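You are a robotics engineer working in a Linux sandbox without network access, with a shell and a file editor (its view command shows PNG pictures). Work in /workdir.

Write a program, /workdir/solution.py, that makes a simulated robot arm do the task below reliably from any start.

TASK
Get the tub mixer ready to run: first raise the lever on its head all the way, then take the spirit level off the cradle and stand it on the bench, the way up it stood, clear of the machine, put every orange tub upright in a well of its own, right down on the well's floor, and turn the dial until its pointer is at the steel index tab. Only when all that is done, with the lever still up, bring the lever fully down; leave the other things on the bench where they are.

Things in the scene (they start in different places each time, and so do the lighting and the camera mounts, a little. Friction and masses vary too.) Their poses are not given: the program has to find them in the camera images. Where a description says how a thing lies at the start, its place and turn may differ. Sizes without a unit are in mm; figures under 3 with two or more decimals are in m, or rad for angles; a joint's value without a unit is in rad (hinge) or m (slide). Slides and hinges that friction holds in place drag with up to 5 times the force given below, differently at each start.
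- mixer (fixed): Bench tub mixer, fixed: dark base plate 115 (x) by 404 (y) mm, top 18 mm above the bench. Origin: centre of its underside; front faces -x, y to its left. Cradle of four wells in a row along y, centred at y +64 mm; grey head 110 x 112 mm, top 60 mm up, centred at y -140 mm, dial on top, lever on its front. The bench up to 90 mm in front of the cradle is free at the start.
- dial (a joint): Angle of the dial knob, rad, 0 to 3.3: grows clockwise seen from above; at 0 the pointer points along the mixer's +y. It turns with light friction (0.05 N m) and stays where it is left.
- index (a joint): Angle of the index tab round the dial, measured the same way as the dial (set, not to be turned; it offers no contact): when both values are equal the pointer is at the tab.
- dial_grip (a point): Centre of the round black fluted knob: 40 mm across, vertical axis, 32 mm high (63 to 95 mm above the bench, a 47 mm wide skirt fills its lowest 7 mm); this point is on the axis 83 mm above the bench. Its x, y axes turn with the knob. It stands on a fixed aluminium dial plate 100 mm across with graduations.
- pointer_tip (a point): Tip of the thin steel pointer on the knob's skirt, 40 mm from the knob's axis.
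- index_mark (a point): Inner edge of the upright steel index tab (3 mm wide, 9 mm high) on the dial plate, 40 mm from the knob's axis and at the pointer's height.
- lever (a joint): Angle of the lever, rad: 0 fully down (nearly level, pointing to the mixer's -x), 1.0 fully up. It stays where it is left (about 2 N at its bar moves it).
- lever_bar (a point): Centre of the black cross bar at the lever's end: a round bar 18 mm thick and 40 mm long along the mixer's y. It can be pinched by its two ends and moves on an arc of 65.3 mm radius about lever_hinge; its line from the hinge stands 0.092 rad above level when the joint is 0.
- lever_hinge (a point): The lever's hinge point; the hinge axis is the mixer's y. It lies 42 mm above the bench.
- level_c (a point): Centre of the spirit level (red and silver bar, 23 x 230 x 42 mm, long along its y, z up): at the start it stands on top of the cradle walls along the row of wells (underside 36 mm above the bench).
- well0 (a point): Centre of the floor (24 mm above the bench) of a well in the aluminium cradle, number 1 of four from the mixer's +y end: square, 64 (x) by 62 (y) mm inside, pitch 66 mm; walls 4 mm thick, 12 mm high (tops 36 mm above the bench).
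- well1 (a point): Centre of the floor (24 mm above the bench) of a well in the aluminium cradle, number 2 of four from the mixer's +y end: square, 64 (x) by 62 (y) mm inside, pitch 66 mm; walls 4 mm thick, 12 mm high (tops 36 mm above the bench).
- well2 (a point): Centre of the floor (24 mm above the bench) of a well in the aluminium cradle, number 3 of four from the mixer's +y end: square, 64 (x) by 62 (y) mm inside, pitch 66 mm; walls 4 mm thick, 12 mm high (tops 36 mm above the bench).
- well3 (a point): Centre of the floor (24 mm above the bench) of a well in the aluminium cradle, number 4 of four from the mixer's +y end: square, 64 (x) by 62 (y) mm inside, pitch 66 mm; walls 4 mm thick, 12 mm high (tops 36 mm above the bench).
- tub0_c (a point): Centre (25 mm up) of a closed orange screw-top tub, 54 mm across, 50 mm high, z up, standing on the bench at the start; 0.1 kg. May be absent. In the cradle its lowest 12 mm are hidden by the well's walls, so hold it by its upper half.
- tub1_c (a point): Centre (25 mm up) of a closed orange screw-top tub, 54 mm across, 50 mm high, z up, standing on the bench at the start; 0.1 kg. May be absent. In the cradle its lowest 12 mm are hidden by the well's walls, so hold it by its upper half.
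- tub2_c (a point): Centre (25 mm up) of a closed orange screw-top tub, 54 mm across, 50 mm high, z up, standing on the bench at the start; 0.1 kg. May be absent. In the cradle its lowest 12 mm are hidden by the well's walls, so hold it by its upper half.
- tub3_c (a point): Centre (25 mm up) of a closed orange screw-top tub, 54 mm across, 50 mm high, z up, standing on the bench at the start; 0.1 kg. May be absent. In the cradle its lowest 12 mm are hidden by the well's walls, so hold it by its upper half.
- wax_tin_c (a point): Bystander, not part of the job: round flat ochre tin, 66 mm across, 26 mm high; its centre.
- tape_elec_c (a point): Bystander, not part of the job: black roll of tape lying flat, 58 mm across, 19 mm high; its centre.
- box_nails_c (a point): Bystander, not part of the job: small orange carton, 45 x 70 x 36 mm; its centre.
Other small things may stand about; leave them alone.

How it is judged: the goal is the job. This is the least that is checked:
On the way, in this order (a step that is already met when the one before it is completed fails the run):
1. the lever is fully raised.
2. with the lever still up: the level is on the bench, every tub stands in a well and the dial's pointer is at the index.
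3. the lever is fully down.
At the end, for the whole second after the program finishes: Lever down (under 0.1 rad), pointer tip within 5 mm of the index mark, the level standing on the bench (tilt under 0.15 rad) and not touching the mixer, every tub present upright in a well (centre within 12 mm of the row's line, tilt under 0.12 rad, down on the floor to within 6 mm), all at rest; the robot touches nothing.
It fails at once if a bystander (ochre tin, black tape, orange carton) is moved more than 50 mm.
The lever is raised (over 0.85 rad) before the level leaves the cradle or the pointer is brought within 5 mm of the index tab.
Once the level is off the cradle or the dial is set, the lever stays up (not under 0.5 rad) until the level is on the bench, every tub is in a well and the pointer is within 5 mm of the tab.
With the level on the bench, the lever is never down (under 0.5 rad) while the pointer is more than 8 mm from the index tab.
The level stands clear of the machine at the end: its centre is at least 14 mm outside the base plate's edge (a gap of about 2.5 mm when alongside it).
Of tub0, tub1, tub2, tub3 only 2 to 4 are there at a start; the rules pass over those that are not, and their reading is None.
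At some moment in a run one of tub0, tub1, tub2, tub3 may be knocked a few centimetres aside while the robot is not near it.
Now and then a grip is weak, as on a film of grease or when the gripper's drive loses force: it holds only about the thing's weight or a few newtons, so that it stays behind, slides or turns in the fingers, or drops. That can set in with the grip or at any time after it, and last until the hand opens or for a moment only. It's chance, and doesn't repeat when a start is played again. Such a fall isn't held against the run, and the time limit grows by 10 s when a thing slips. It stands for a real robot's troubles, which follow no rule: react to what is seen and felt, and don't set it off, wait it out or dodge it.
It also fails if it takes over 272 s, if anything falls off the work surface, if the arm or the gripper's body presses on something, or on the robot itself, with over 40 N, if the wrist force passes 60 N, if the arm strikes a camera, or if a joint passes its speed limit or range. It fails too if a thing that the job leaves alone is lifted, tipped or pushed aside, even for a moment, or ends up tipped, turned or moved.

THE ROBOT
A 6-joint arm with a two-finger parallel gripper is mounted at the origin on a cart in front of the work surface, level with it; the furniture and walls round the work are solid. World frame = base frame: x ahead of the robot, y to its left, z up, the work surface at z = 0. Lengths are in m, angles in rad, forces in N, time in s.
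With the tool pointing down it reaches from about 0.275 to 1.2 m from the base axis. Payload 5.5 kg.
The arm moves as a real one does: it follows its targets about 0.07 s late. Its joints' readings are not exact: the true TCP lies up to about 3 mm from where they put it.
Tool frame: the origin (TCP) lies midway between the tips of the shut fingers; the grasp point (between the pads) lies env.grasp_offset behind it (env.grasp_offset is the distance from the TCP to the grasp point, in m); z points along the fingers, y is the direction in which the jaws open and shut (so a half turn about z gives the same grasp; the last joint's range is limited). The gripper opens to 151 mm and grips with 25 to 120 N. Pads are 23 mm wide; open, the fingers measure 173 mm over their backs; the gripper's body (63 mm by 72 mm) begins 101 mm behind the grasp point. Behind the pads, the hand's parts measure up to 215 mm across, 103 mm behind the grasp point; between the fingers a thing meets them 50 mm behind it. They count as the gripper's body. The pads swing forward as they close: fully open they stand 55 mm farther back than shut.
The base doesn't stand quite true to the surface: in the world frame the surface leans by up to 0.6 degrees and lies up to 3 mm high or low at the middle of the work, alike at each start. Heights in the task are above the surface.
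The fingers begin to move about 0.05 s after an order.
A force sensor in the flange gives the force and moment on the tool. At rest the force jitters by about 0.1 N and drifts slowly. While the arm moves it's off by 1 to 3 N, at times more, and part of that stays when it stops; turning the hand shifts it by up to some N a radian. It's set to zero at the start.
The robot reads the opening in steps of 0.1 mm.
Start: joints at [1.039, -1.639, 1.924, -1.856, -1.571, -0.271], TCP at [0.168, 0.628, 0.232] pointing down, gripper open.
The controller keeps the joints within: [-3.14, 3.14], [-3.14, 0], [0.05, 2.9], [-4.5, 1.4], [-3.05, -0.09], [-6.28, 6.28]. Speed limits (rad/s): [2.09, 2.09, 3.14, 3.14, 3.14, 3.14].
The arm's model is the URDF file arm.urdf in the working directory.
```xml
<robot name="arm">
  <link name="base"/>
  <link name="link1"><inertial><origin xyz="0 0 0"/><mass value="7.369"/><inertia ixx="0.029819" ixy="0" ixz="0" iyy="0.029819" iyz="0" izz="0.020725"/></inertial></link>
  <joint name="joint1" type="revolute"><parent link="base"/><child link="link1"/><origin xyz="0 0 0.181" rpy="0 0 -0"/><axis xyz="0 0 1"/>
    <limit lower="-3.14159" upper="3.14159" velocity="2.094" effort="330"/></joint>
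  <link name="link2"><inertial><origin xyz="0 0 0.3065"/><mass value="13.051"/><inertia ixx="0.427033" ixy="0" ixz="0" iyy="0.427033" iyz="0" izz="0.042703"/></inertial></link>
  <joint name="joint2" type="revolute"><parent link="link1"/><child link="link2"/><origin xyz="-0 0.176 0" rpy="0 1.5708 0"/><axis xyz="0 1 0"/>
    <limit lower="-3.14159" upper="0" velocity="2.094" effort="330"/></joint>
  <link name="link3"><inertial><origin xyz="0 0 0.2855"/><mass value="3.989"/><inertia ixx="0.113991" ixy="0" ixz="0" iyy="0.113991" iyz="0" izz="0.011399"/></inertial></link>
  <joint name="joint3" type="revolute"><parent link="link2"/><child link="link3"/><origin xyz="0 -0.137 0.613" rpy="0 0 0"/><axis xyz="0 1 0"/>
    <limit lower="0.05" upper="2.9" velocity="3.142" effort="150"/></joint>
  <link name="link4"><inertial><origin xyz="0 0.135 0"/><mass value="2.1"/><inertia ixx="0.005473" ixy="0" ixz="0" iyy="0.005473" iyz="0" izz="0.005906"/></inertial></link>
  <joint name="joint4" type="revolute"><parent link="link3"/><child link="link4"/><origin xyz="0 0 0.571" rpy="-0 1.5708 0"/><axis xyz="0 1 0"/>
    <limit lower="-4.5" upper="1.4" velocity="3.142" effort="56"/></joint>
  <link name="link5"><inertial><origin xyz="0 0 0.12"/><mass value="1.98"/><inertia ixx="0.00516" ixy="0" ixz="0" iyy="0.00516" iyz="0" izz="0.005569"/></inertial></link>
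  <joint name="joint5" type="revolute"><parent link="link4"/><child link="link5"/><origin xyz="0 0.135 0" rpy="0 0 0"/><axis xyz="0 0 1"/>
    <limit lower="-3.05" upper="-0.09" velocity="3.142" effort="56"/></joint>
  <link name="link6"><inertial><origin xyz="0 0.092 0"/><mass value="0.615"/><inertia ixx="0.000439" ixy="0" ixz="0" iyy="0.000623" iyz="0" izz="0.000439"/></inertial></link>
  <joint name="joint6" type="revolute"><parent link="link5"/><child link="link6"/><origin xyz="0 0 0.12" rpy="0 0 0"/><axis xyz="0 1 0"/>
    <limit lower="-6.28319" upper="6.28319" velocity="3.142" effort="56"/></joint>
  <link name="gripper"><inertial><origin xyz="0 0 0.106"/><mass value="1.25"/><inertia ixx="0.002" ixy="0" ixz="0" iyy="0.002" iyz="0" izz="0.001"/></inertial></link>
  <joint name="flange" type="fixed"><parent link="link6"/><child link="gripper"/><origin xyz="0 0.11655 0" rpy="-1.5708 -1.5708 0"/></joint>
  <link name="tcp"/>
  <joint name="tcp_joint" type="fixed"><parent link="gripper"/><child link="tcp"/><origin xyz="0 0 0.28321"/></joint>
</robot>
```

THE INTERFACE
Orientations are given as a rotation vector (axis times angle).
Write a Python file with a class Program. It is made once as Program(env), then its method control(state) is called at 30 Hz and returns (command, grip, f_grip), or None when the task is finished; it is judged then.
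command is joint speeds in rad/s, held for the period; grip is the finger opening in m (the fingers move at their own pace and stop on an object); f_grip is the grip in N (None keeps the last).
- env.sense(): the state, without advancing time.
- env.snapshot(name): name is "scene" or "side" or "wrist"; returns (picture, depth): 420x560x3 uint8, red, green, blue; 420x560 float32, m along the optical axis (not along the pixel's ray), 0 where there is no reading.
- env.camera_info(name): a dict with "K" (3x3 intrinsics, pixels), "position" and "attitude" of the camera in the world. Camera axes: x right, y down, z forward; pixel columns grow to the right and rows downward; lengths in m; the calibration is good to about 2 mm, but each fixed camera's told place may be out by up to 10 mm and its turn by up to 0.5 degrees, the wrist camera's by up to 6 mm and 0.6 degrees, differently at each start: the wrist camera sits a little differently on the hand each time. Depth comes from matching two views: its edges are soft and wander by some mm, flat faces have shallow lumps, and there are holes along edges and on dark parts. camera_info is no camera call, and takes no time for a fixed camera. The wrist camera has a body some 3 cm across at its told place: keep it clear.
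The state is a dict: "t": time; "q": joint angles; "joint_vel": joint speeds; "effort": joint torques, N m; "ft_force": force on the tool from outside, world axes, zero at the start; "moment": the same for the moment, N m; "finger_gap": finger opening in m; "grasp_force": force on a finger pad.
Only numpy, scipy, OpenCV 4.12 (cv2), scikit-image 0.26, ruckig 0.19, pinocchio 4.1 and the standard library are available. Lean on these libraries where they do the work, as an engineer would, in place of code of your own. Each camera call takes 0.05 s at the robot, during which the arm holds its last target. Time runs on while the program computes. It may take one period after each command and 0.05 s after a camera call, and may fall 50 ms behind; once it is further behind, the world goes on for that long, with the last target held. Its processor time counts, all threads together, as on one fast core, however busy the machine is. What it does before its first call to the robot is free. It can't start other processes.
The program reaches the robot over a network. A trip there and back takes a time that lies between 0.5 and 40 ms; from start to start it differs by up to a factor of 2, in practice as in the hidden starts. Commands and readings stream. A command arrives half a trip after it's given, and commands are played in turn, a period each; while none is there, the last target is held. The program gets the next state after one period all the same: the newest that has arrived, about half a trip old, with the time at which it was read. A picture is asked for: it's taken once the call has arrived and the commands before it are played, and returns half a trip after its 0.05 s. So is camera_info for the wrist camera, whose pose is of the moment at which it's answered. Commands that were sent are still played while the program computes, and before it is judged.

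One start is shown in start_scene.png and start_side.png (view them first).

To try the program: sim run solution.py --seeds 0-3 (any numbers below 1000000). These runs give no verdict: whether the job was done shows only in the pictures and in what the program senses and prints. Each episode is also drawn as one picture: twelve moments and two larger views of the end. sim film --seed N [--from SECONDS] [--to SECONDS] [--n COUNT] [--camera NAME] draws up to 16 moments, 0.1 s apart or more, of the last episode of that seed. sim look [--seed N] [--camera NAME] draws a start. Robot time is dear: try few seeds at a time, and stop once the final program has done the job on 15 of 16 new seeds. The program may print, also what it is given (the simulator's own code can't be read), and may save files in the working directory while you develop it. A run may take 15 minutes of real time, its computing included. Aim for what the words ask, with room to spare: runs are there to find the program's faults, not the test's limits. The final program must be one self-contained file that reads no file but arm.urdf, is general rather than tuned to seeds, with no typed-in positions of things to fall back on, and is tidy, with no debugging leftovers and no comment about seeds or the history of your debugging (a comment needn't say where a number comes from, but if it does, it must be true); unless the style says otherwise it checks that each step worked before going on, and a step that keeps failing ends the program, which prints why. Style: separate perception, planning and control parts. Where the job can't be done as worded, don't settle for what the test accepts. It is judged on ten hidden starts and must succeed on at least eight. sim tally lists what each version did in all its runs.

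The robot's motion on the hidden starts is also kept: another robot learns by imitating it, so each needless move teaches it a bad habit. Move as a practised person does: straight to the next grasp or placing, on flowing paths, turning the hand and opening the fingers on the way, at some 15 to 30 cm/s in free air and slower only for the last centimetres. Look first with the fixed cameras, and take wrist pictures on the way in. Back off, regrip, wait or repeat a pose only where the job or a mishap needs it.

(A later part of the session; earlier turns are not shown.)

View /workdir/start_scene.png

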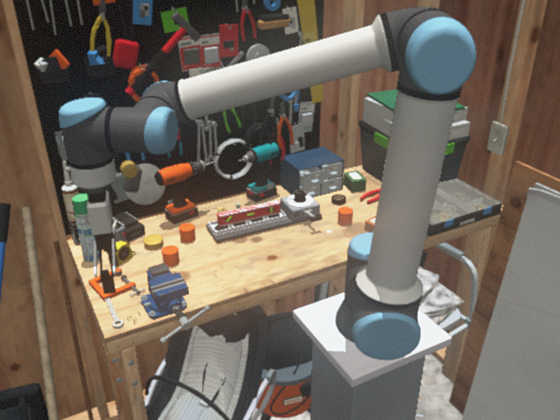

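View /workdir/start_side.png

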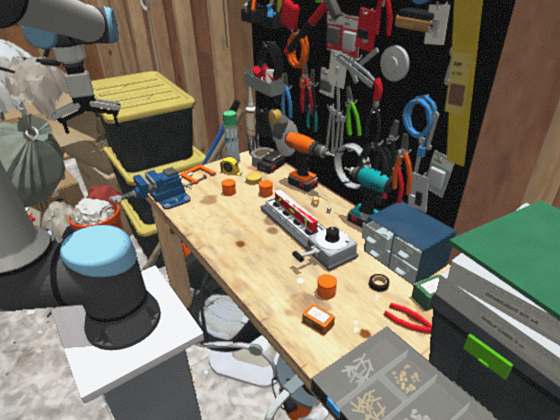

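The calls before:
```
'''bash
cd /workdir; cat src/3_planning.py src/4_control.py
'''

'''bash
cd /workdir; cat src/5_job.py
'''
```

```text
# ========================================================================================== planning

FREE_SPEED, NEAR_SPEED, CREEP_SPEED = 0.28, 0.10, 0.012
ACCELERATION = 0.9
METRIC = np.array([1, 1, 1, 0.17, 0.35])        # path length per unit of each pose coordinate
HEADROOM = 0.015
TUB_HEADROOM = 0.028                            # a tub that slides is out of the fingers before it can snag
END_MARGIN = 0.02                               # things this close to a path's end are cleared by going straight up
LOOK_AHEAD = 0.035                              # pictures are taken this far before the hand is over its goal

TUB_GAP, LEVEL_GAP, BAR_GAP, KNOB_GAP = 0.076, 0.048, CALIBRATION_GAP, 0.060


def slab(xs, ys, z, step=0.007):
    """Points over a rectangle of the tool frame."""
    x, y = np.meshgrid(*(np.linspace(a, b, int(np.ceil(abs(b - a) / step)) + 1) for a, b in (xs, ys)))
    return np.c_[x.ravel(), y.ravel(), np.full(x.size, z)]


def hand_outline(gap):
    """Points over the hand, its camera and the wrist, in the tool frame."""
    inner, tip = gap / 2, -pad_retreat(gap)
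    finger = [slab((-0.0115, 0.0115), (inner, inner + 0.011), tip - rise) for rise in (0, 0.02)]
    finger.append(slab((-0.016, 0.016), (inner, inner + 0.020), tip - 0.040, 0.011))
    for share in np.linspace(0, 1, 5):      # the links run from the knuckle to the body
        near, far = (1 - share) * np.array([inner, inner + 0.034]) + share * np.array([0.01, 0.045])
        finger.append(slab((-0.022, 0.022), (near, far), (1 - share) * (tip - 0.058) - share * 0.115, 0.015))
    finger = np.concatenate(finger)
    body = [slab((-0.036, 0.036), (-0.042, 0.042), z, 0.015) for z in (-0.115, -0.15, -0.19)]
    camera = [slab((0.05, 0.125), (-0.04, 0.02), z, 0.02) for z in (-0.19, -0.22, -0.25)]
    wrist = [slab((-0.06, 0.06), (-0.06, 0.06), z, 0.024) for z in (-0.26, -0.34)]
    return np.concatenate([finger, finger * [1, -1, 1], *body, *camera, *wrist])


def tub_outline(held):
    """Points on both ends of a tub that is given in the tool frame."""
    disc = slab((-TUB_RADIUS, TUB_RADIUS), (-TUB_RADIUS, TUB_RADIUS), TUB_HEIGHT / 2, 0.009)
    disc = disc[np.hypot(disc[:, 0], disc[:, 1]) < TUB_RADIUS + 0.002]
    return held.centre + np.r_[disc, -disc] @ Rotation.align_vectors([-held.axis], [UP])[0].as_matrix().T


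class Clearance:
    """Tells how low the hand, with what it holds, may go over a height map."""

    def __init__(self, heights, gap, load=None, headroom=HEADROOM):
        self.headroom = headroom
        self.outline = hand_outline(gap) if load is None else np.r_[hand_outline(gap), load]
        self.grown = {0: heights}

    def floor(self, poses, margin=0.010):
        """Lowest TCP height for each pose, keeping a sideways margin."""
        cells = round(margin / Grid.CELL)
        if cells not in self.grown:
            disc = cv2.getStructuringElement(cv2.MORPH_ELLIPSE, (2 * cells + 1,) * 2)
            self.grown[cells] = cv2.dilate(self.grown[0], disc)
        poses = np.atleast_2d(poses)
        points = self.outline @ np.array([hand_rotation(*pose[3:]).T for pose in poses])
        under = self.grown[cells][Grid.cells(points[..., :2] + poses[:, None, :2])]
        return (under - points[..., 2]).max(1)

    def room(self, poses):
        """Sideways room at each pose, up to 25 mm; negative where the hand does not fit."""
        poses = np.atleast_2d(poses)
        fits = [self.floor(poses, cells * Grid.CELL) < poses[:, 2] - 0.003 for cells in range(6)]
        return (np.sum(fits, 0) - 1) * Grid.CELL


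def raised(pose, height):
    return pose + [0, 0, height, 0, 0]


def nearest_yaw(yaw, reference):
    return reference + wrap(yaw - reference)


def arch(start, goal, rise, fall):
    """A path that leaves upward by `rise` and arrives downward by `fall`, its corners rounded."""
    a, b = raised(start, rise)[:3], raised(goal, fall)[:3]
    reach = (b - a) * min(0.5, 0.08 / max(np.linalg.norm(b - a), 1e-6))
    t = np.linspace(0, 1, 12)[:, None]

    def corner(p, q, r):
        return (1 - t) ** 2 * p + 2 * t * (1 - t) * q + t ** 2 * r

    xyz = np.r_[corner(start[:3], a, a + reach), np.linspace(a + reach, b - reach, 26)[1:-1], corner(b - reach, b, goal[:3])]
    along = np.r_[0, np.cumsum(np.linalg.norm(np.diff(xyz, axis=0), axis=1) + 1e-7)]
    share = along / along[-1]
    share = np.clip(share - 0.1 * np.sin(2 * np.pi * share), 0, 1)
    return np.c_[xyz, start[3:] + share[:, None] * (goal[3:] - start[3:])]


def plan_route(clearance, start, goal):
    """The lowest flowing path between two poses that keeps clear: straight up and down only where it must be."""
    floors = clearance.floor([start, goal], END_MARGIN) + clearance.headroom
    out, into = raised(start, max(floors[0] - start[2], 0)), raised(goal, max(floors[1] - goal[2], 0))
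    bend = min(0.025, 0.3 * np.linalg.norm((goal - start)[:2]))
    steps = np.array([0, 0.015, 0.03, 0.05, 0.075, 0.1, 0.14, 0.2])
    rises = steps + (bend if out[2] > start[2] else 0)
    falls = steps + (bend if into[2] > goal[2] else 0)
    for rise, fall in sorted(((r, f) for r in rises for f in falls), key=lambda p: max(out[2] + p[0], into[2] + p[1]) + sum(p)):
        path = arch(out, into, rise, fall)
        if (path[:, 2] > clearance.floor(path) + clearance.headroom - 0.005).all():
            return np.r_[[start], path, [goal]]
    raise Failure("no clear path for the hand")


def short_of(clearance, start, goal, most_backward=LOOK_AHEAD):
    """Where to take a picture on the way to a goal: a little before it, unless things stand in between.

    `most_backward` limits how far the goal may then lie behind the fingers, where the hand hides it.
    """
    way = (goal - start)[:2]
    left = way * min(0.4, LOOK_AHEAD / max(np.linalg.norm(way), 1e-6))
    left *= most_backward / max(-left @ heading(goal[3]), most_backward)
    poses = goal - np.linspace(0, 1, 6)[:, None] * np.r_[left, 0, 0, 0]
    floor = max(clearance.floor(poses, 0.005).max(), clearance.floor(poses[-1], END_MARGIN)[0])
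    return poses[-1] if floor + clearance.headroom <= goal[2] + 0.001 else goal


def schedule(path, speed=FREE_SPEED, slow=()):
    """Poses along a path, one per period. `slow` holds (distance from the end, speed from there on) pairs."""
    along = np.r_[0, np.cumsum(np.linalg.norm(np.diff(path, axis=0) * METRIC, axis=1) + 1e-9)]
    s = np.linspace(0, along[-1], max(int(along[-1] / 0.002), 4) + 1)
    step = s[1]
    dense = np.array([np.interp(s, along, column) for column in path.T]).T
    smooth = uniform_filter1d(np.gradient(dense * METRIC, step, axis=0), 7, axis=0, mode="nearest")
    curvature = np.linalg.norm(np.gradient(smooth, step, axis=0), axis=1)
    limit = np.minimum(speed, np.sqrt(1.3 * ACCELERATION / np.maximum(curvature, 1e-6)))
    for distance, cap in slow:
        limit[s >= s[-1] - distance] = np.minimum(limit[s >= s[-1] - distance], cap)
    limit[[0, -1]] = 0
    gain = 2 * ACCELERATION * s
    squared = np.minimum(np.minimum.accumulate(limit ** 2 - gain) + gain,
                         np.minimum.accumulate((limit ** 2 + gain)[::-1])[::-1] - gain)
    v = np.sqrt(np.maximum(squared, 0))
    times = np.r_[0, np.cumsum(2 * step / (v[1:] + v[:-1] + 1e-9))]
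    ticks = np.arange(-1, np.ceil(times[-1] / DT) + 3) * DT
    poses = np.array([np.interp(ticks, times, column) for column in dense.T]).T
    return uniform_filter1d(poses, 4, axis=0, mode="nearest")[1:]


def lever_grasp(mixer, angle, grasp_offset):
    return np.r_[mixer.world(bar_centre(angle)) - (grasp_offset - pad_retreat(BAR_LENGTH)) * UP, mixer.yaw, 0]


def lever_arc(mixer, start, goal, grasp_offset):
    """Hand poses along the lever's arc, running on past the goal so that the stop is reached."""
    angles = np.linspace(start, goal + 0.1 * np.sign(goal - start), 40)
    return np.array([lever_grasp(mixer, angle, grasp_offset) for angle in angles])


def knob_grasp(mixer, yaw):
    """The finger tips stay above the pointer and the tab."""
    return np.r_[mixer.world([0, HEAD_Y, KNOB_TOP - 0.019 - pad_retreat(2 * KNOB_RADIUS)]), yaw, 0]


def level_grasp(level, yaw_near):
    yaw = yaw_near + wrap(2 * (level.frame.yaw + np.pi / 2 - yaw_near)) / 2
    return np.r_[level.frame.xy, level.top - 0.025, yaw, 0]


def level_outline(drop):
    return slab((-LEVEL_LENGTH / 2, LEVEL_LENGTH / 2), (-LEVEL_WIDTH / 2, LEVEL_WIDTH / 2), drop, 0.008)


def level_spot(scene, yaw_near):
    """Hand pose that stands the level on free bench beside the cradle, in front of it if there is room."""
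    clearance = Clearance(scene.heights(without=scene.level), LEVEL_GAP, level_outline(LEVEL_HEIGHT - 0.025))
    shifts = np.array([(x, y) for x in np.r_[-0.095:-0.28:-0.007, 0.095:0.15:0.01] for y in (0, -0.025, 0.025)])
    poses = np.array([level_grasp(Level(Frame(*scene.mixer.world([x, CRADLE_Y + y]), scene.mixer.yaw), LEVEL_HEIGHT),
                                  yaw_near) for x, y in shifts])
    room = np.where(scene.on_bench(poses), clearance.room(raised(poses, 0.006)), -1)
    effort = 0.08 * (abs(shifts[:, 0]) + abs(shifts[:, 1]) / 2) + 0.008 * (shifts[:, 0] > 0)
    best = np.argmax(np.minimum(room, 0.015) - effort - (room < 0.005))
    if room[best] < 0:
        raise Failure("no free bench for the level")
    return poses[best]


def within_reach(poses):
    """Whether the wrist stays well away from the arm's base."""
    wrists = np.array([pose[:3] - 0.4 * hand_rotation(*pose[3:])[:, 2] for pose in poses])
    return np.hypot(wrists[:, 0], wrists[:, 1]) > 0.3


@dataclass
class Grasp:
    pose: np.ndarray
    gap: float
    room: float


def tub_grasp(scene, tub, yaw_now, yaw_next):
    """How to take a tub by its upper half, with room for the fingers and little turning of the hand.

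    The hand leans with a tilted tub. One that lies is taken across its axis, from the lid's side as far as
    there is room, or else by its two ends.
    """
    lean = np.arctan2(tub.axis[1], tub.axis[0])
    if tub.tilt < 0.6:
        yaws = np.r_[yaw_now, yaw_next + np.arange(-2.0, 2.01, 0.1)]
        pitches = -np.arctan(np.tan(tub.tilt) * np.cos(yaws - lean)) * (tub.tilt > 0.07)
        prices = 0.02 * abs(np.sin(yaws - lean)) * np.sin(tub.tilt) * (tub.tilt > 0.07)
    else:
        options = [(lean + side, -np.cos(side) * pitch, 0.015 * (0.65 - pitch))
                   for side in (0, np.pi) for pitch in (0.65, 0.45, 0.25, 0)]
        options += [(lean + side, 0, 0.03) for side in (-np.pi / 2, np.pi / 2) if tub.tilt > 1.2]
        yaws, pitches, prices = np.array(options).T
        yaws = nearest_yaw(yaws, yaw_next)
    depth = pad_retreat(2 * TUB_RADIUS) + (0.008 if tub.tilt > 1.0 else 0)
    poses = np.array([np.r_[tub.centre + depth * hand_rotation(*turn)[:, 2], turn] for turn in zip(yaws, pitches)])
    prices = prices + 0.004 * abs(yaws - yaw_now) + 0.002 * abs(yaws - yaw_next)
    for bumped in scene.bumped:
        prices += 0.05 * (abs(poses - bumped) < [0.015, 0.015, 0.015, 0.4, 0.1]).all(1)
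    heights, grasps = scene.heights(without=tub), []
    for gap, price in ((TUB_GAP, 0.0), (TUB_GAP - 0.01, 0.006)):
        room = np.where(within_reach(poses), Clearance(heights, gap).room(poses) - 0.004 * (tub.tilt > 0.6), -1)
        worth = np.minimum(room, 0.015) - prices - price - (room < 0)
        grasps.append((worth.max(), Grasp(poses[worth.argmax()], gap, room[worth.argmax()])))
        if grasps[-1][1].room >= 0.015 and prices[worth.argmax()] < 0.006:
            break
    return max(grasps, key=lambda pair: pair[0])[1]


def choose_tub(scene, pose, yaw):
    """The nearest tub that the fingers have room for, and its grasp.

    One that lies on the mixer goes first, and those at the dial's end last.
    """
    def effort(tub):
        on_mixer, by_dial = tub.centre[2] > TUB_HEIGHT - 0.01, scene.mixer.local(tub.centre)[1] < WELL_Y[-1]
        return np.linalg.norm(tub.centre[:2] - pose[:2]) - 2 * on_mixer + by_dial

    choices = []
    for tub in sorted(scene.loose, key=effort):
        choices.append((tub, tub_grasp(scene, tub, nearest_yaw(pose[3], yaw), yaw)))
        if choices[-1][1].room >= 0.005:
            break
    return max(choices, key=lambda choice: choice[1].room)


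def choose_well(scene, tub):
    """A free well, so chosen that no tub need be carried over a filled one."""
    free = [well for well in range(len(WELL_Y)) if well not in scene.filled]
    if not free:
        raise Failure("no well is free for a tub")
    mixer = scene.mixer
    across, place, _ = mixer.local(tub.centre)
    if abs(across) < BASE_HALF[0] and abs(place - CRADLE_Y) < CRADLE_HALF[1]:
        return min(free, key=lambda well: abs(WELL_Y[well] - place))
    side = np.sign(place - CRADLE_Y)
    followers = sum(np.sign(mixer.local(other.centre)[1] - CRADLE_Y) == side for other in scene.loose if other is not tub)
    return free[::int(side)][min(followers, len(free) - 1)]


def placing_pose(held, floor, yaw):
    """Hand pose that stands a tub, given in the tool frame, on a point; the hand pitches to undo the tub's tilt."""
    pitch = np.arctan2(held.axis[0], -held.axis[2])
    pitch = 0.0 if abs(pitch) < 0.05 or abs(held.axis[1]) > 0.8 else np.clip(pitch, -0.95, 0.95)
    rotation = hand_rotation(yaw, pitch)
    height = Tub(held.centre, rotation @ held.axis).half_height
    return np.r_[floor + height * UP - rotation @ held.centre, yaw, pitch]


def fits_well(held):
    """Whether a held tub can go into a well with the hand leaning only a little."""
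    return held.axis[2] < -np.cos(0.5) and abs(held.axis[1]) < 0.1


def bench_spot(scene, tub, held, pose):
    """A point of free bench near the hand, and a yaw, at which the held tub can be put down and taken anew."""
    heights = scene.heights(without=tub)
    clearance, empty_hand = Clearance(heights, TUB_GAP, tub_outline(held)), Clearance(heights, TUB_GAP)
    shifts = slab((-0.3, 0.3), (-0.3, 0.3), 0, 0.03)
    floors = shifts + np.r_[pose[:2], 0]
    floors = floors[scene.on_bench(floors)]
    options = sorted(((floor, pose[3] + turn) for floor in floors for turn in np.arange(-3, 5) * np.pi / 4),
                     key=lambda o: np.linalg.norm(o[0][:2] - pose[:2]) + 0.05 * abs(o[1] - pose[3]))
    for first in range(0, len(options), 100):
        batch = options[first:first + 100]
        poses = raised(np.array([placing_pose(held, *option) for option in batch]), 0.006)
        regrasps = np.array([np.r_[floor + 0.02 * UP, yaw + np.pi / 2, 0] for floor, yaw in batch])
        good = (within_reach(poses) & (abs(poses[:, 3]) < 4.2) & (clearance.floor(poses, 0.025) < poses[:, 2])
                & (empty_hand.floor(regrasps, 0.025) < regrasps[:, 2]))
        if good.any():
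            return batch[good.argmax()]
    raise Failure("no free bench to stand a fallen tub on")


# =========================================================================================== control

def all_ways():
    return np.eye(3)


class Arm:
    """Turns hand poses into joint speeds. Its motions are generators that yield one command per period."""
    JOINT_LOW = np.array([-3.14, -3.14, 0.05, -4.5, -3.05, -6.28])
    JOINT_HIGH = np.array([3.14, 0, 2.9, 1.4, -0.09, 6.28])
    JOINT_SPEED = 0.85 * np.array([2.09, 2.09, 3.14, 3.14, 3.14, 3.14])
    BUMP_FORCE, STRAIN_FORCE = 16.0, 40.0
    GIVE_FORCE, GIVE_RATE = 4.0, 0.00015        # yielding sets in at this force; m/s per N above it

    def __init__(self, state):
        self.model = pin.buildModelFromUrdf("arm.urdf")
        self.data = self.model.createData()
        self.tcp = self.model.getFrameId("tcp")
        self.state = state
        self.q = np.array(state["q"], float)
        tool = self.forward(self.q)
        self.target = np.r_[tool[:3, 3], np.arctan2(tool[1, 0], tool[0, 0]), 0.0]
        self.velocity = np.zeros(5)
        self.bench = np.zeros(3)
        self.gap, self.grip_force = state["finger_gap"], 26.0
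        self.held_width = None

    def forward(self, q):
        pin.framesForwardKinematics(self.model, self.data, np.asarray(q, float))
        return self.data.oMf[self.tcp].homogeneous.copy()

    def _over_bench(self, pose, sign):
        return raised(pose, sign * (pose[:2] @ self.bench[:2] + self.bench[2]))

    @property
    def pose(self):
        """Where the hand has been sent."""
        return self._over_bench(self.target, -1)

    @property
    def measured(self):
        """Where the hand was last read to be."""
        return self._over_bench(np.r_[self.forward(self.state["q"])[:3, 3], self.target[3:]], -1)

    @property
    def force(self):
        return np.asarray(self.state["ft_force"])

    def step(self, pose):
        """The joint speeds that bring the hand to a pose in one period."""
        target = self._over_bench(pose, 1)
        rotation, q = hand_rotation(*target[3:]), self.q.copy()
        for _ in range(2):
            tool = self.forward(q)
            error = np.r_[target[:3] - tool[:3, 3], pin.log3(rotation @ tool[:3, :3].T)]
            q += np.linalg.solve(pin.computeFrameJacobian(self.model, self.data, q, self.tcp, pin.LOCAL_WORLD_ALIGNED), error)
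        if (q < self.JOINT_LOW).any() or (q > self.JOINT_HIGH).any():
            raise Failure("a pose is out of the arm's range")
        speeds = (q - self.q) / DT
        speeds /= max(1.0, (abs(speeds) / self.JOINT_SPEED).max())
        self.q += speeds * DT
        self.velocity, self.target = (target - self.target) / DT, target
        return speeds

    def hold(self, periods):
        for _ in range(periods):
            yield self.step(self.pose)

    @property
    def grip_is_weak(self):
        return self.state["grasp_force"] < 0.4 * self.grip_force

    def _brake(self):
        velocity = self.velocity
        for share in (0.8, 0.6, 0.4, 0.2):
            yield self.step(self.pose + share * velocity * DT)

    def _give(self, zero, axes):
        """A step with the force along the given axes, so that a held part of the mixer is not strained."""
        force = axes @ (self.force - zero)
        return np.r_[(force - np.clip(force, -self.GIVE_FORCE, self.GIVE_FORCE)) @ axes * self.GIVE_RATE * DT, 0, 0]

    def _back_off(self, force):
        """Takes the load off after a bump."""
        pose = self.measured
        for _ in range(4):
            pose[:3] += 0.001 * force / np.linalg.norm(force)
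            yield self.step(pose)
        yield from self.hold(4)

    def follow(self, poses, touch=None, halt=None, give=None, zero=None):
        """Runs through timed poses, and returns True if it was stopped on the way.

        `touch()` stops it at once and `halt()` smoothly. `give()` names the axes along which the hand
        yields to force, counted from `zero`.
        """
        zero = self.force if zero is None else zero
        offset = np.zeros(5)
        for pose in poses:
            if touch is not None and touch():
                yield self.step(self.measured)
                return True
            if np.linalg.norm(self.force - zero) > (self.BUMP_FORCE if give is None else self.STRAIN_FORCE):
                yield from self._back_off(self.force - zero)
                raise Mishap("the hand met something")
            if self.held_width is not None and self.state["finger_gap"] < self.held_width - 0.004:
                yield from self._brake()
                raise Mishap("the grip was lost")
            if halt is not None and halt():
                yield from self._brake()
                return True
            if give is None:
                zero = zero + 0.04 * (self.force - zero)        # the sensor's zero wanders as the hand turns
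            else:
                offset += self._give(zero, give())
            yield self.step(pose + offset)
        return False

    def straight(self, goal, speed=FREE_SPEED, **watch):
        return (yield from self.follow(schedule(np.array([self.pose, goal]), speed), **watch))

    def touch_down(self, path, doubt=0.0025):
        """Lowers what is held along a path until it is borne; the path ends where that is due, within `doubt`."""
        due, beyond = path[-1], doubt + 0.0015
        recent = deque([self.force[2]], 8)

        def borne():
            recent.append(self.force[2])
            return recent[-1] - min(recent) > (3.0 if self.pose[2] < due[2] + doubt else 7.0)

        # A thing that has slid down in the fingers touches early, so the hand slows down in good time.
        slow = [(beyond + 0.03, NEAR_SPEED), (beyond + 0.018, 0.055), (beyond + 0.01, 0.03), (beyond + doubt, CREEP_SPEED)]
        yield from self.follow(schedule(np.r_[path, [raised(due, -beyond)]], slow=slow), borne)

    def grip(self, width, give=None):
        """Shuts the fingers on a thing of a known width."""
        zero, gaps = self.force, []
        opening, self.gap = self.gap, width - 0.01      # no further, lest they swing down onto a thing that drops
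        while len(gaps) < 7 or (gaps[-3] - gaps[-1] > 0.0003 and len(gaps) < 40):
            yield self.step(self.pose + (0 if give is None else self._give(zero, give())))
            gaps.append(self.state["finger_gap"])
        if abs(gaps[-1] - width) > 0.0055:
            yield from self.release(opening)
            raise Mishap(f"the fingers shut to {gaps[-1] * 1000:.0f} mm instead of {width * 1000:.0f} mm")
        self.held_width = gaps[-1]

    def release(self, gap):
        self.gap, self.held_width = gap, None
        for _ in range(30):
            yield self.step(self.pose)
            if self.state["finger_gap"] > gap - 0.008:
                return
```

```text
# =============================================================================================== job

class Program:
    TRIES = 5
    TUB_TRIES = 9       # a fallen tub takes several rounds to find, stand up and load

    def __init__(self, env):
        self.env = env
        self.arm = Arm(env.sense())
        self.calibration = self.scene = self.wrist_K = None
        self.steps = self.job()

    def control(self, state):
        self.arm.state = state
        try:
            return next(self.steps), self.arm.gap, self.arm.grip_force
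        except StopIteration:
            print("The mixer is ready.")
        except Failure as failure:
            print(f"Stopped: {failure}.")
        return None

    def job(self):
        self.survey()
        yield from self.persist("measure the mixer", self.inspect_mixer)
        yield from self.persist("raise the lever", lambda: self.swing_lever(LEVER_TRAVEL))
        yield from self.persist("stand the level on the bench", self.move_level)
        yield from self.load_tubs()
        yield from self.persist("set the dial", self.set_dial)
        yield from self.persist("account for the level and every tub", self.check_work)
        yield from self.persist("lower the lever", lambda: self.swing_lever(0.0))
        yield from self.persist("withdraw", lambda: self.arm.straight(raised(self.arm.pose, 0.06)))

    def persist(self, aim, step, tries=TRIES):
        """Runs a step, again after a mishap, and gives up when it keeps failing."""
        for _ in range(tries):
            try:
                return (yield from step())
            except Mishap as mishap:
                print(f"Trying to {aim}: {mishap}.")
        raise Failure(f"could not {aim} in {tries} tries")

    @property
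    def side_yaw(self):
        """The hand's yaw with its jaws across the cradle."""
        return self.scene.mixer.yaw + np.pi / 2

    # ------------------------------------------------------------------------------------- looking

    def fixed_views(self):
        return [fixed_view(*self.env.snapshot(name), self.env.camera_info(name)) for name in ("side", "scene")]

    def wrist_view(self):
        rgb, depth = self.env.snapshot("wrist")
        view = View(rgb, depth, self.wrist_K, self.arm.forward(self.arm.q), self.env.sense()["finger_gap"])
        return self.calibration.place(view)

    def look(self):
        """A wrist picture at the end of a move, once the arm has caught up with its target."""
        yield from self.arm.hold(1)
        return self.wrist_view()

    def survey(self):
        """Rough places of everything from the fixed cameras, before the arm moves."""
        views = self.fixed_views()
        info = self.env.camera_info("wrist")
        self.wrist_K = info["K"]
        told_mount = np.linalg.inv(self.arm.forward(self.arm.q)) @ rigid(info["position"], info["attitude"])
        self.calibration = Calibration(told_mount, spot_mixer(views))
        self.calibration.add_bench(self.wrist_view())
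        self.scene = Scene(self.calibration)
        self.scene.loose = spot_loose_tubs(views)
        hand = self.arm.pose
        for view in views[::-1]:
            robot = view.within(hand, 0.16, hand[2] - 0.02, 2.0) | view.within(hand, 0.35, hand[2] + 0.15, 2.0)
            self.scene.note_clutter(view, robot | (view.points[..., 0] < NEAR_LIMIT))

    def calibrate(self, view, rough=False):
        """Refines the calibration with a view of the mixer; False if the mixer does not show in it."""
        self.calibration.add_bench(view)
        if rough:
            self.calibration.solve()
            self.calibration.place(view)
        fit = fit_mixer(view, self.scene.mixer, rough)
        if fit is not None:
            self.calibration.add_mixer(view, *fit)
        self.calibration.solve()
        self.calibration.place(view)
        self.arm.bench = self.calibration.bench
        return fit is not None

    def note_surroundings(self, view):
        self.scene.note_tubs(find_tubs(view, self.arm.pose, 0.5))
        self.scene.note_clutter(view)

    # -------------------------------------------------------------------------------------- moving

    def travel(self, goal, gap, speed=FREE_SPEED):
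        """Takes the empty hand to a pose, setting the fingers once it is clear of what it let go."""
        arm = self.arm
        clearance = Clearance(self.scene.heights(), gap)
        floors = clearance.floor([arm.pose, goal], END_MARGIN)
        slow = [(0.015, NEAR_SPEED)] if floors[1] > goal[2] else []
        poses = schedule(plan_route(clearance, arm.pose, goal), speed, slow)
        clear = np.argmax(poses[:, 2] >= min(floors[0], poses[:, 2].max()))
        yield from arm.follow(poses[:clear])
        arm.gap = gap
        yield from arm.follow(poses[clear:])

    def hover(self, xy, height, yaw, gap, on_the_way=True):
        """Takes a picture from a height over a place, or from a little higher if things stand in the way."""
        clearance = Clearance(self.scene.heights(), gap)
        pose = np.r_[xy[:2], height, yaw, 0]
        pose[2] = max(height, clearance.floor(pose, END_MARGIN)[0] + HEADROOM + 0.001)
        if pose[2] > height + 0.12:
            raise Mishap("there is no room for the hand to look from")
        yield from self.travel(short_of(clearance, self.arm.pose, pose, 0.01) if on_the_way else pose, gap)
        return (yield from self.look())

    def look_at_mixer(self, x, y, height, gap):
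        mixer = self.scene.mixer
        return (yield from self.hover(mixer.world([x, y]), height, mixer.yaw, gap, on_the_way=False))

    # ----------------------------------------------------------------------------------- the lever

    def inspect_mixer(self):
        """On the way to the lever: measures the mixer and what is on it."""
        scene = self.scene
        view = yield from self.look_at_mixer(-0.09, -0.06, 0.19, CALIBRATION_GAP)
        self.calibration.add_links(view)
        if not self.calibrate(view, rough=True):
            raise Mishap("the mixer does not show where the fixed cameras put it")
        mixer = scene.mixer
        self.note_level(view, Frame(*mixer.world([0, CRADLE_Y]), mixer.yaw))
        self.note_surroundings(view)
        readers = read_lever, read_index, read_pointer
        readings = [read(view, mixer) for read in readers]
        if None in readings:
            view = yield from self.look_at_mixer(-0.09, HEAD_Y, 0.15, CALIBRATION_GAP)
            readings = [read(view, mixer) if old is None else old for read, old in zip(readers, readings)]
        if None in readings:
            raise Mishap("the lever or the dial could not be read")
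        scene.lever, scene.index, scene.pointer = readings

    def swing_lever(self, goal):
        """Pinches the bar by its ends and moves it along its arc until the stop is felt."""
        arm, scene, mixer = self.arm, self.scene, self.scene.mixer
        yield from self.travel(lever_grasp(mixer, scene.lever, self.env.grasp_offset), BAR_GAP)
        arc = lever_arc(mixer, scene.lever, goal, self.env.grasp_offset)
        hinge = mixer.world([HINGE_X, HEAD_Y, HINGE_Z]) + arc[0, :3] - mixer.world(bar_centre(scene.lever))
        across, onward = np.r_[heading(self.side_yaw), 0], unit((arc[-1] - arc[-4])[:3])
        zero, drags = arm.force, []

        def off_arc():
            return np.array([across, unit(arm.pose[:3] - hinge)])

        def at_stop():
            drags.append((zero - arm.force) @ onward)
            return (arc[-1] - arm.pose)[:3] @ onward < 0.008 and drags[-1] > max(drags[-12:-3], default=np.inf) + 3.0

        try:
            yield from arm.grip(BAR_LENGTH, give=off_arc)
            poses = schedule(arc + arm.pose - arc[0], NEAR_SPEED, slow=[(0.008, CREEP_SPEED)])
            yield from arm.follow(poses, at_stop, give=off_arc, zero=zero)
        except Mishap as mishap:
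            print(f"At the lever: {mishap}.")
        yield from arm.release(BAR_GAP)
        lever = read_lever(self.wrist_view(), mixer)
        if lever is None:
            scene.lever = LEVER_TRAVEL
            lever = read_lever((yield from self.look_at_mixer(-0.11, HEAD_Y, 0.15, BAR_GAP)), mixer)
        if lever is None:
            raise Failure("the lever's bar is out of sight")
        scene.lever = lever
        if abs(lever - goal) > 0.055:
            raise Mishap(f"the lever stands at {lever:.2f} rad")

    # ----------------------------------------------------------------------------------- the level

    def note_level(self, view, guess):
        level = find_level(view, self.scene.mixer, guess)
        if level is None:
            raise Mishap("the level is out of sight")
        self.scene.level = level

    def move_level(self):
        arm, scene = self.arm, self.scene
        over = level_grasp(scene.level, self.side_yaw)
        view = yield from self.hover(over, 0.125, over[3], LEVEL_GAP)
        self.calibrate(view)
        self.note_level(view, scene.level.frame)
        self.note_surroundings(view)
        if level_is_placed(scene.level, scene.mixer):
            return
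        if not scene.level.on_edge:
            raise Failure("the level lies on its side, where the fingers cannot stand it up")
        yield from self.travel(level_grasp(scene.level, self.side_yaw), LEVEL_GAP)
        drop = yield from self.persist("lift the level", self.lift_level)
        spot = level_spot(scene, arm.pose[3])
        spot[2] = drop
        clearance = Clearance(scene.heights(without=scene.level), LEVEL_WIDTH, level_outline(drop - 0.004))
        try:
            yield from arm.touch_down(plan_route(clearance, arm.pose, spot))
        except Mishap as mishap:
            print(f"Carrying the level: {mishap}.")
        yield from arm.release(LEVEL_GAP)
        scene.level.frame = Frame(*arm.pose[:2], arm.pose[3] - np.pi / 2)
        self.note_level(self.wrist_view(), scene.level.frame)
        if not level_is_placed(scene.level, scene.mixer):
            raise Mishap("the level does not stand clear on the bench")

    def lift_level(self):
        """Lifts the level a little and sees that it came along. Returns how far it hangs below the TCP."""
        arm, scene, lift = self.arm, self.scene, 0.012
        resting = scene.level
        grasp = level_grasp(resting, self.side_yaw)
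        if abs(arm.pose - grasp).max() > 0.001:
            yield from arm.straight(grasp, NEAR_SPEED)
        yield from arm.grip(LEVEL_WIDTH)
        yield from arm.straight(raised(grasp, lift))
        view = yield from self.look()
        scene.note_tubs(find_tubs(view, arm.pose, 0.3))
        lifted = find_level(view, scene.mixer, resting.frame) or resting
        gain = lifted.bottom - resting.bottom
        if gain > lift - 0.005 and not arm.grip_is_weak:
            return arm.pose[2] - lifted.bottom
        if gain > 0.002:
            yield from arm.touch_down(np.array([arm.pose, raised(arm.pose, -gain)]))
        yield from arm.release(LEVEL_GAP)
        raise Mishap("it slipped in the fingers")

    # ------------------------------------------------------------------------------------ the tubs

    def load_tubs(self):
        for _ in range(3 * len(WELL_Y)):
            if not self.scene.loose:
                return
            yield from self.persist("put a tub in a well", self.load_tub, self.TUB_TRIES)
        raise Failure("the tubs do not stay in their wells")

    def recount_tubs(self):
        """Adds to the record the tubs that the fixed cameras see outside the wells."""
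        scene, views = self.scene, self.fixed_views()
        for tub in spot_loose_tubs(views, scene.mixer):
            if all(tub.distance(known) > 0.045 for known in scene.loose + scene.ruled_out):
                scene.loose.append(tub)
        return views

    def wait_for_rest(self, view, place):
        """A fresh picture once the tubs round a place have stopped rolling."""
        def lumps(picture):
            return np.array([lump.mean(0) for lump in orange_lumps(picture, place, 0.15)])

        for _ in range(12):
            before = lumps(view)
            yield from self.arm.hold(6)
            view = self.wrist_view()
            now = lumps(view)
            if len(now) == len(before) and all(np.linalg.norm(before - lump, axis=1).min() < 0.0015 for lump in now):
                break
        return view

    def close_in_on_tub(self):
        """Looks down on the next tub and returns it as it now stands, or None if it is in a well after all."""
        scene = self.scene
        wanted, grasp = choose_tub(scene, self.arm.pose, self.side_yaw)
        view = yield from self.hover(wanted.centre, wanted.centre[2] + 0.085, grasp.pose[3], grasp.gap)
        seen = find_tubs(view, wanted.centre, 0.4)
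        scene.note_tubs(seen)
        if wanted in scene.loose:       # it may have fallen over
            view = yield from self.wait_for_rest(view, wanted.centre)
            seen = find_tubs(view, wanted.centre, 0.25, any_tilt=True, seated=scene.seated)
            scene.note_tubs(seen)
        if wanted in scene.loose:
            self.search_round(wanted, view, seen)
            raise Mishap("the tub is not where it was")
        scene.note_clutter(view)
        tub = min(seen, key=wanted.distance)
        if tub not in scene.loose:
            return None
        scene.tub_count = max(scene.tub_count, len(scene.filled) + 1)
        return tub

    def search_round(self, wanted, view, seen):
        """Replaces the record of a tub that was not found by a glimpse of it, or by what the fixed cameras see."""
        scene = self.scene
        scene.loose.remove(wanted)
        for lump in orange_lumps(view, wanted.centre, 0.13, apart_from=seen + scene.seated):
            glimpse = Tub(np.r_[lump[:, :2].mean(0), lump[:, 2].max() - TUB_HEIGHT / 2], rough=True)
            if all(glimpse.distance(known) > 0.04 for known in scene.loose):
                scene.loose.append(glimpse)
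                return
        self.recount_tubs()
        scene.ruled_out.append(wanted)

    def reach_for_tub(self):
        """Brings the open fingers round the next tub and returns it, or None if none needs handling."""
        arm, scene = self.arm, self.scene
        for tub in scene.loose:
            offset = tub.centre - pad_retreat(2 * TUB_RADIUS) * UP - arm.pose[:3]
            if not tub.rough and tub.tilt < 0.07 and arm.pose[4] == 0 and (abs(offset) < [0.006, 0.006, 0.06]).all():
                yield from arm.straight(arm.pose + np.r_[offset, 0, 0], NEAR_SPEED)
                return tub
        tub = (yield from self.close_in_on_tub()) if scene.loose else None
        if tub is None:
            return None
        grasp = tub_grasp(scene, tub, arm.pose[3], self.side_yaw)
        if grasp.room < 0:
            raise Mishap("the fingers have no room round the tub")
        scene.bumped.append(grasp.pose)
        yield from self.travel(grasp.pose, grasp.gap, FREE_SPEED if tub.tilt < 0.07 else NEAR_SPEED)
        scene.bumped.pop()
        return tub

    def load_tub(self):
        arm, scene = self.arm, self.scene
        tub = yield from self.reach_for_tub()
        if tub is None:
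            return
        held = self.in_hand(tub)
        tub.rough = True
        yield from arm.grip(2 * TUB_RADIUS - 0.002)
        try:
            yield from self.carry_tub(tub, held, choose_well(scene, tub))
        except Mishap as mishap:
            print(f"Carrying a tub: {mishap}.")
        yield from arm.release(TUB_GAP)
        # Until the tub is seen again, it is taken to be under the fingers.
        below = mixer_height(*scene.mixer.local(arm.pose[:2]))
        tub.centre, tub.axis = np.r_[arm.pose[:2], below + TUB_HEIGHT / 2], UP
        scene.ruled_out.clear()
        wells = len(scene.filled)
        scene.note_tubs([seen for seen in find_tubs(self.wrist_view(), tub.centre, 0.03)
                         if seen.centre[2] < TUB_HEIGHT / 2 + 0.003 or well_of(seen, scene.mixer) is not None])
        if len(scene.filled) == wells:
            raise Mishap("the tub is not in a well yet")

    def in_hand(self, tub):
        """A tub's pose in the tool frame."""
        pose = self.arm.pose
        rotation = hand_rotation(*pose[3:])
        return Tub((tub.centre - pose[:3]) @ rotation, tub.axis @ rotation)

    def look_in_hand(self, held):
        """How the held tub now sits in the fingers, as far as that shows."""
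        view, tcp = (yield from self.look()), self.arm.pose[:3]
        for tub in find_tubs(view, tcp, 0.035, True, tcp[2] + 0.04, self.scene.seated):
            now = self.in_hand(tub)
            if np.linalg.norm(now.centre) < 0.04:
                return Tub(now.centre, now.axis * np.sign(now.axis @ held.axis))
        return held

    def carry_tub(self, tub, held, well):
        """Takes the held tub to a well. It is stood on the bench if it is badly held or the grip is felt to fail."""
        arm, scene = self.arm, self.scene
        if fits_well(held):
            floor = scene.mixer.world([0, WELL_Y[well], WELL_FLOOR])
            clearance = Clearance(scene.heights(without=tub), 2 * TUB_RADIUS, tub_outline(held), TUB_HEADROOM)
            over = raised(placing_pose(held, floor, self.side_yaw), WALL_TOP - WELL_FLOOR + TUB_HEADROOM + 0.001)

            def failing_over_bench():
                if not arm.grip_is_weak:
                    return False
                ahead = arm.pose + 2 * DT * arm.velocity
                return clearance.floor(ahead)[0] < TUB_HEIGHT / 2 + 0.002 and scene.on_bench(ahead)

            poses = schedule(plan_route(clearance, arm.pose, short_of(clearance, arm.pose, over)))
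            halted = yield from arm.follow(poses, halt=failing_over_bench)
            held = yield from self.look_in_hand(held)
            if halted:
                down = placing_pose(held, np.r_[arm.pose[:2], 0], arm.pose[3])
                if down[2] < arm.pose[2] - 0.002:
                    yield from arm.touch_down(np.array([arm.pose, down]), doubt=0.005)
                raise Mishap("the grip weakened")
            if fits_well(held):
                return (yield from self.seat_tub(held, floor))
        floor, yaw = bench_spot(scene, tub, held, arm.pose)
        clearance = Clearance(scene.heights(without=tub), 2 * TUB_RADIUS, tub_outline(held))
        over = raised(placing_pose(held, floor, yaw), 0.025)
        yield from arm.follow(schedule(plan_route(clearance, arm.pose, over)))
        held = yield from self.look_in_hand(held)
        yield from arm.touch_down(np.array([arm.pose, placing_pose(held, floor, yaw)]), doubt=0.007)

    def seat_tub(self, held, floor):
        """Lowers the held tub from above its well until it stands on the floor."""
        arm = self.arm
        for _ in range(self.TRIES):
            seat = placing_pose(held, floor, self.side_yaw)
            above_walls = raised(seat, WALL_TOP - WELL_FLOOR + 0.006)
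            fall = np.clip(arm.pose[2] - above_walls[2], 0.004, 0.025)
            yield from arm.touch_down(np.r_[arch(arm.pose, above_walls, 0, fall), [seat]])
            if arm.pose[2] < seat[2] + 0.005:
                return
            held = yield from self.look_in_hand(held)
            if arm.pose[2] < placing_pose(held, floor, self.side_yaw)[2] + 0.005:
                return
            yield from arm.straight(raised(arm.pose, 0.015))
        raise Failure("a tub does not go down into its well")

    # ------------------------------------------------------------------------------------ the dial

    def set_dial(self):
        """Turns the knob by what the pointer is off, so that the hand ends up turned for the lever."""
        arm, scene, mixer = self.arm, self.scene, self.scene.mixer
        grasp = knob_grasp(mixer, mixer.yaw + scene.index - scene.pointer)
        if np.linalg.norm((grasp - arm.pose)[:3]) < 0.004:
            yield from arm.straight(grasp)
        else:
            yield from self.travel(grasp, KNOB_GAP)
        zero = arm.force
        try:
            yield from arm.grip(2 * KNOB_RADIUS, give=all_ways)
            scene.pointer = read_pointer(self.wrist_view(), mixer) or scene.pointer
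            for _ in range(3):
                turn = scene.index - scene.pointer
                yield from arm.straight(arm.pose - [0, 0, 0, turn, 0], 0.22, give=all_ways, zero=zero)
                pointer = read_pointer((yield from self.look()), mixer)
                if pointer is None or not 0.04 < abs(pointer - scene.index) < min(0.5, abs(turn) / 2):
                    break
                scene.pointer = pointer
        except Mishap as mishap:
            print(f"At the dial: {mishap}.")
        yield from arm.release(KNOB_GAP)
        view = self.wrist_view()
        scene.level = find_level(view, mixer, scene.level.frame) or scene.level
        pointer = read_pointer(view, mixer)
        if pointer is None:
            pointer = read_pointer((yield from self.look_at_mixer(-0.05, HEAD_Y, 0.15, KNOB_GAP)), mixer)
        if pointer is None:
            raise Failure("the pointer is out of sight")
        scene.pointer = pointer
        if abs(pointer - scene.index) > 0.055:
            raise Mishap(f"the pointer is {abs(pointer - scene.index):.2f} rad off the tab")

    def check_work(self):
        """Before the lever may come down: puts right a level or a tub that has left its place."""
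        scene = self.scene
        if not level_is_placed(scene.level, scene.mixer):
            yield from self.move_level()
        scene.filled -= wells_seen_empty(self.recount_tubs(), scene.mixer, scene.filled)
        if not scene.loose and len(scene.filled) < scene.tub_count:
            view = yield from self.look_at_mixer(-0.06, 0.02, 0.22, TUB_GAP)
            scene.note_tubs(find_tubs(view, scene.mixer.xy, 0.5, any_tilt=True, seated=scene.seated))
        yield from self.load_tubs()
        if len(scene.filled) < scene.tub_count:
            raise Mishap("a tub is missing")
```

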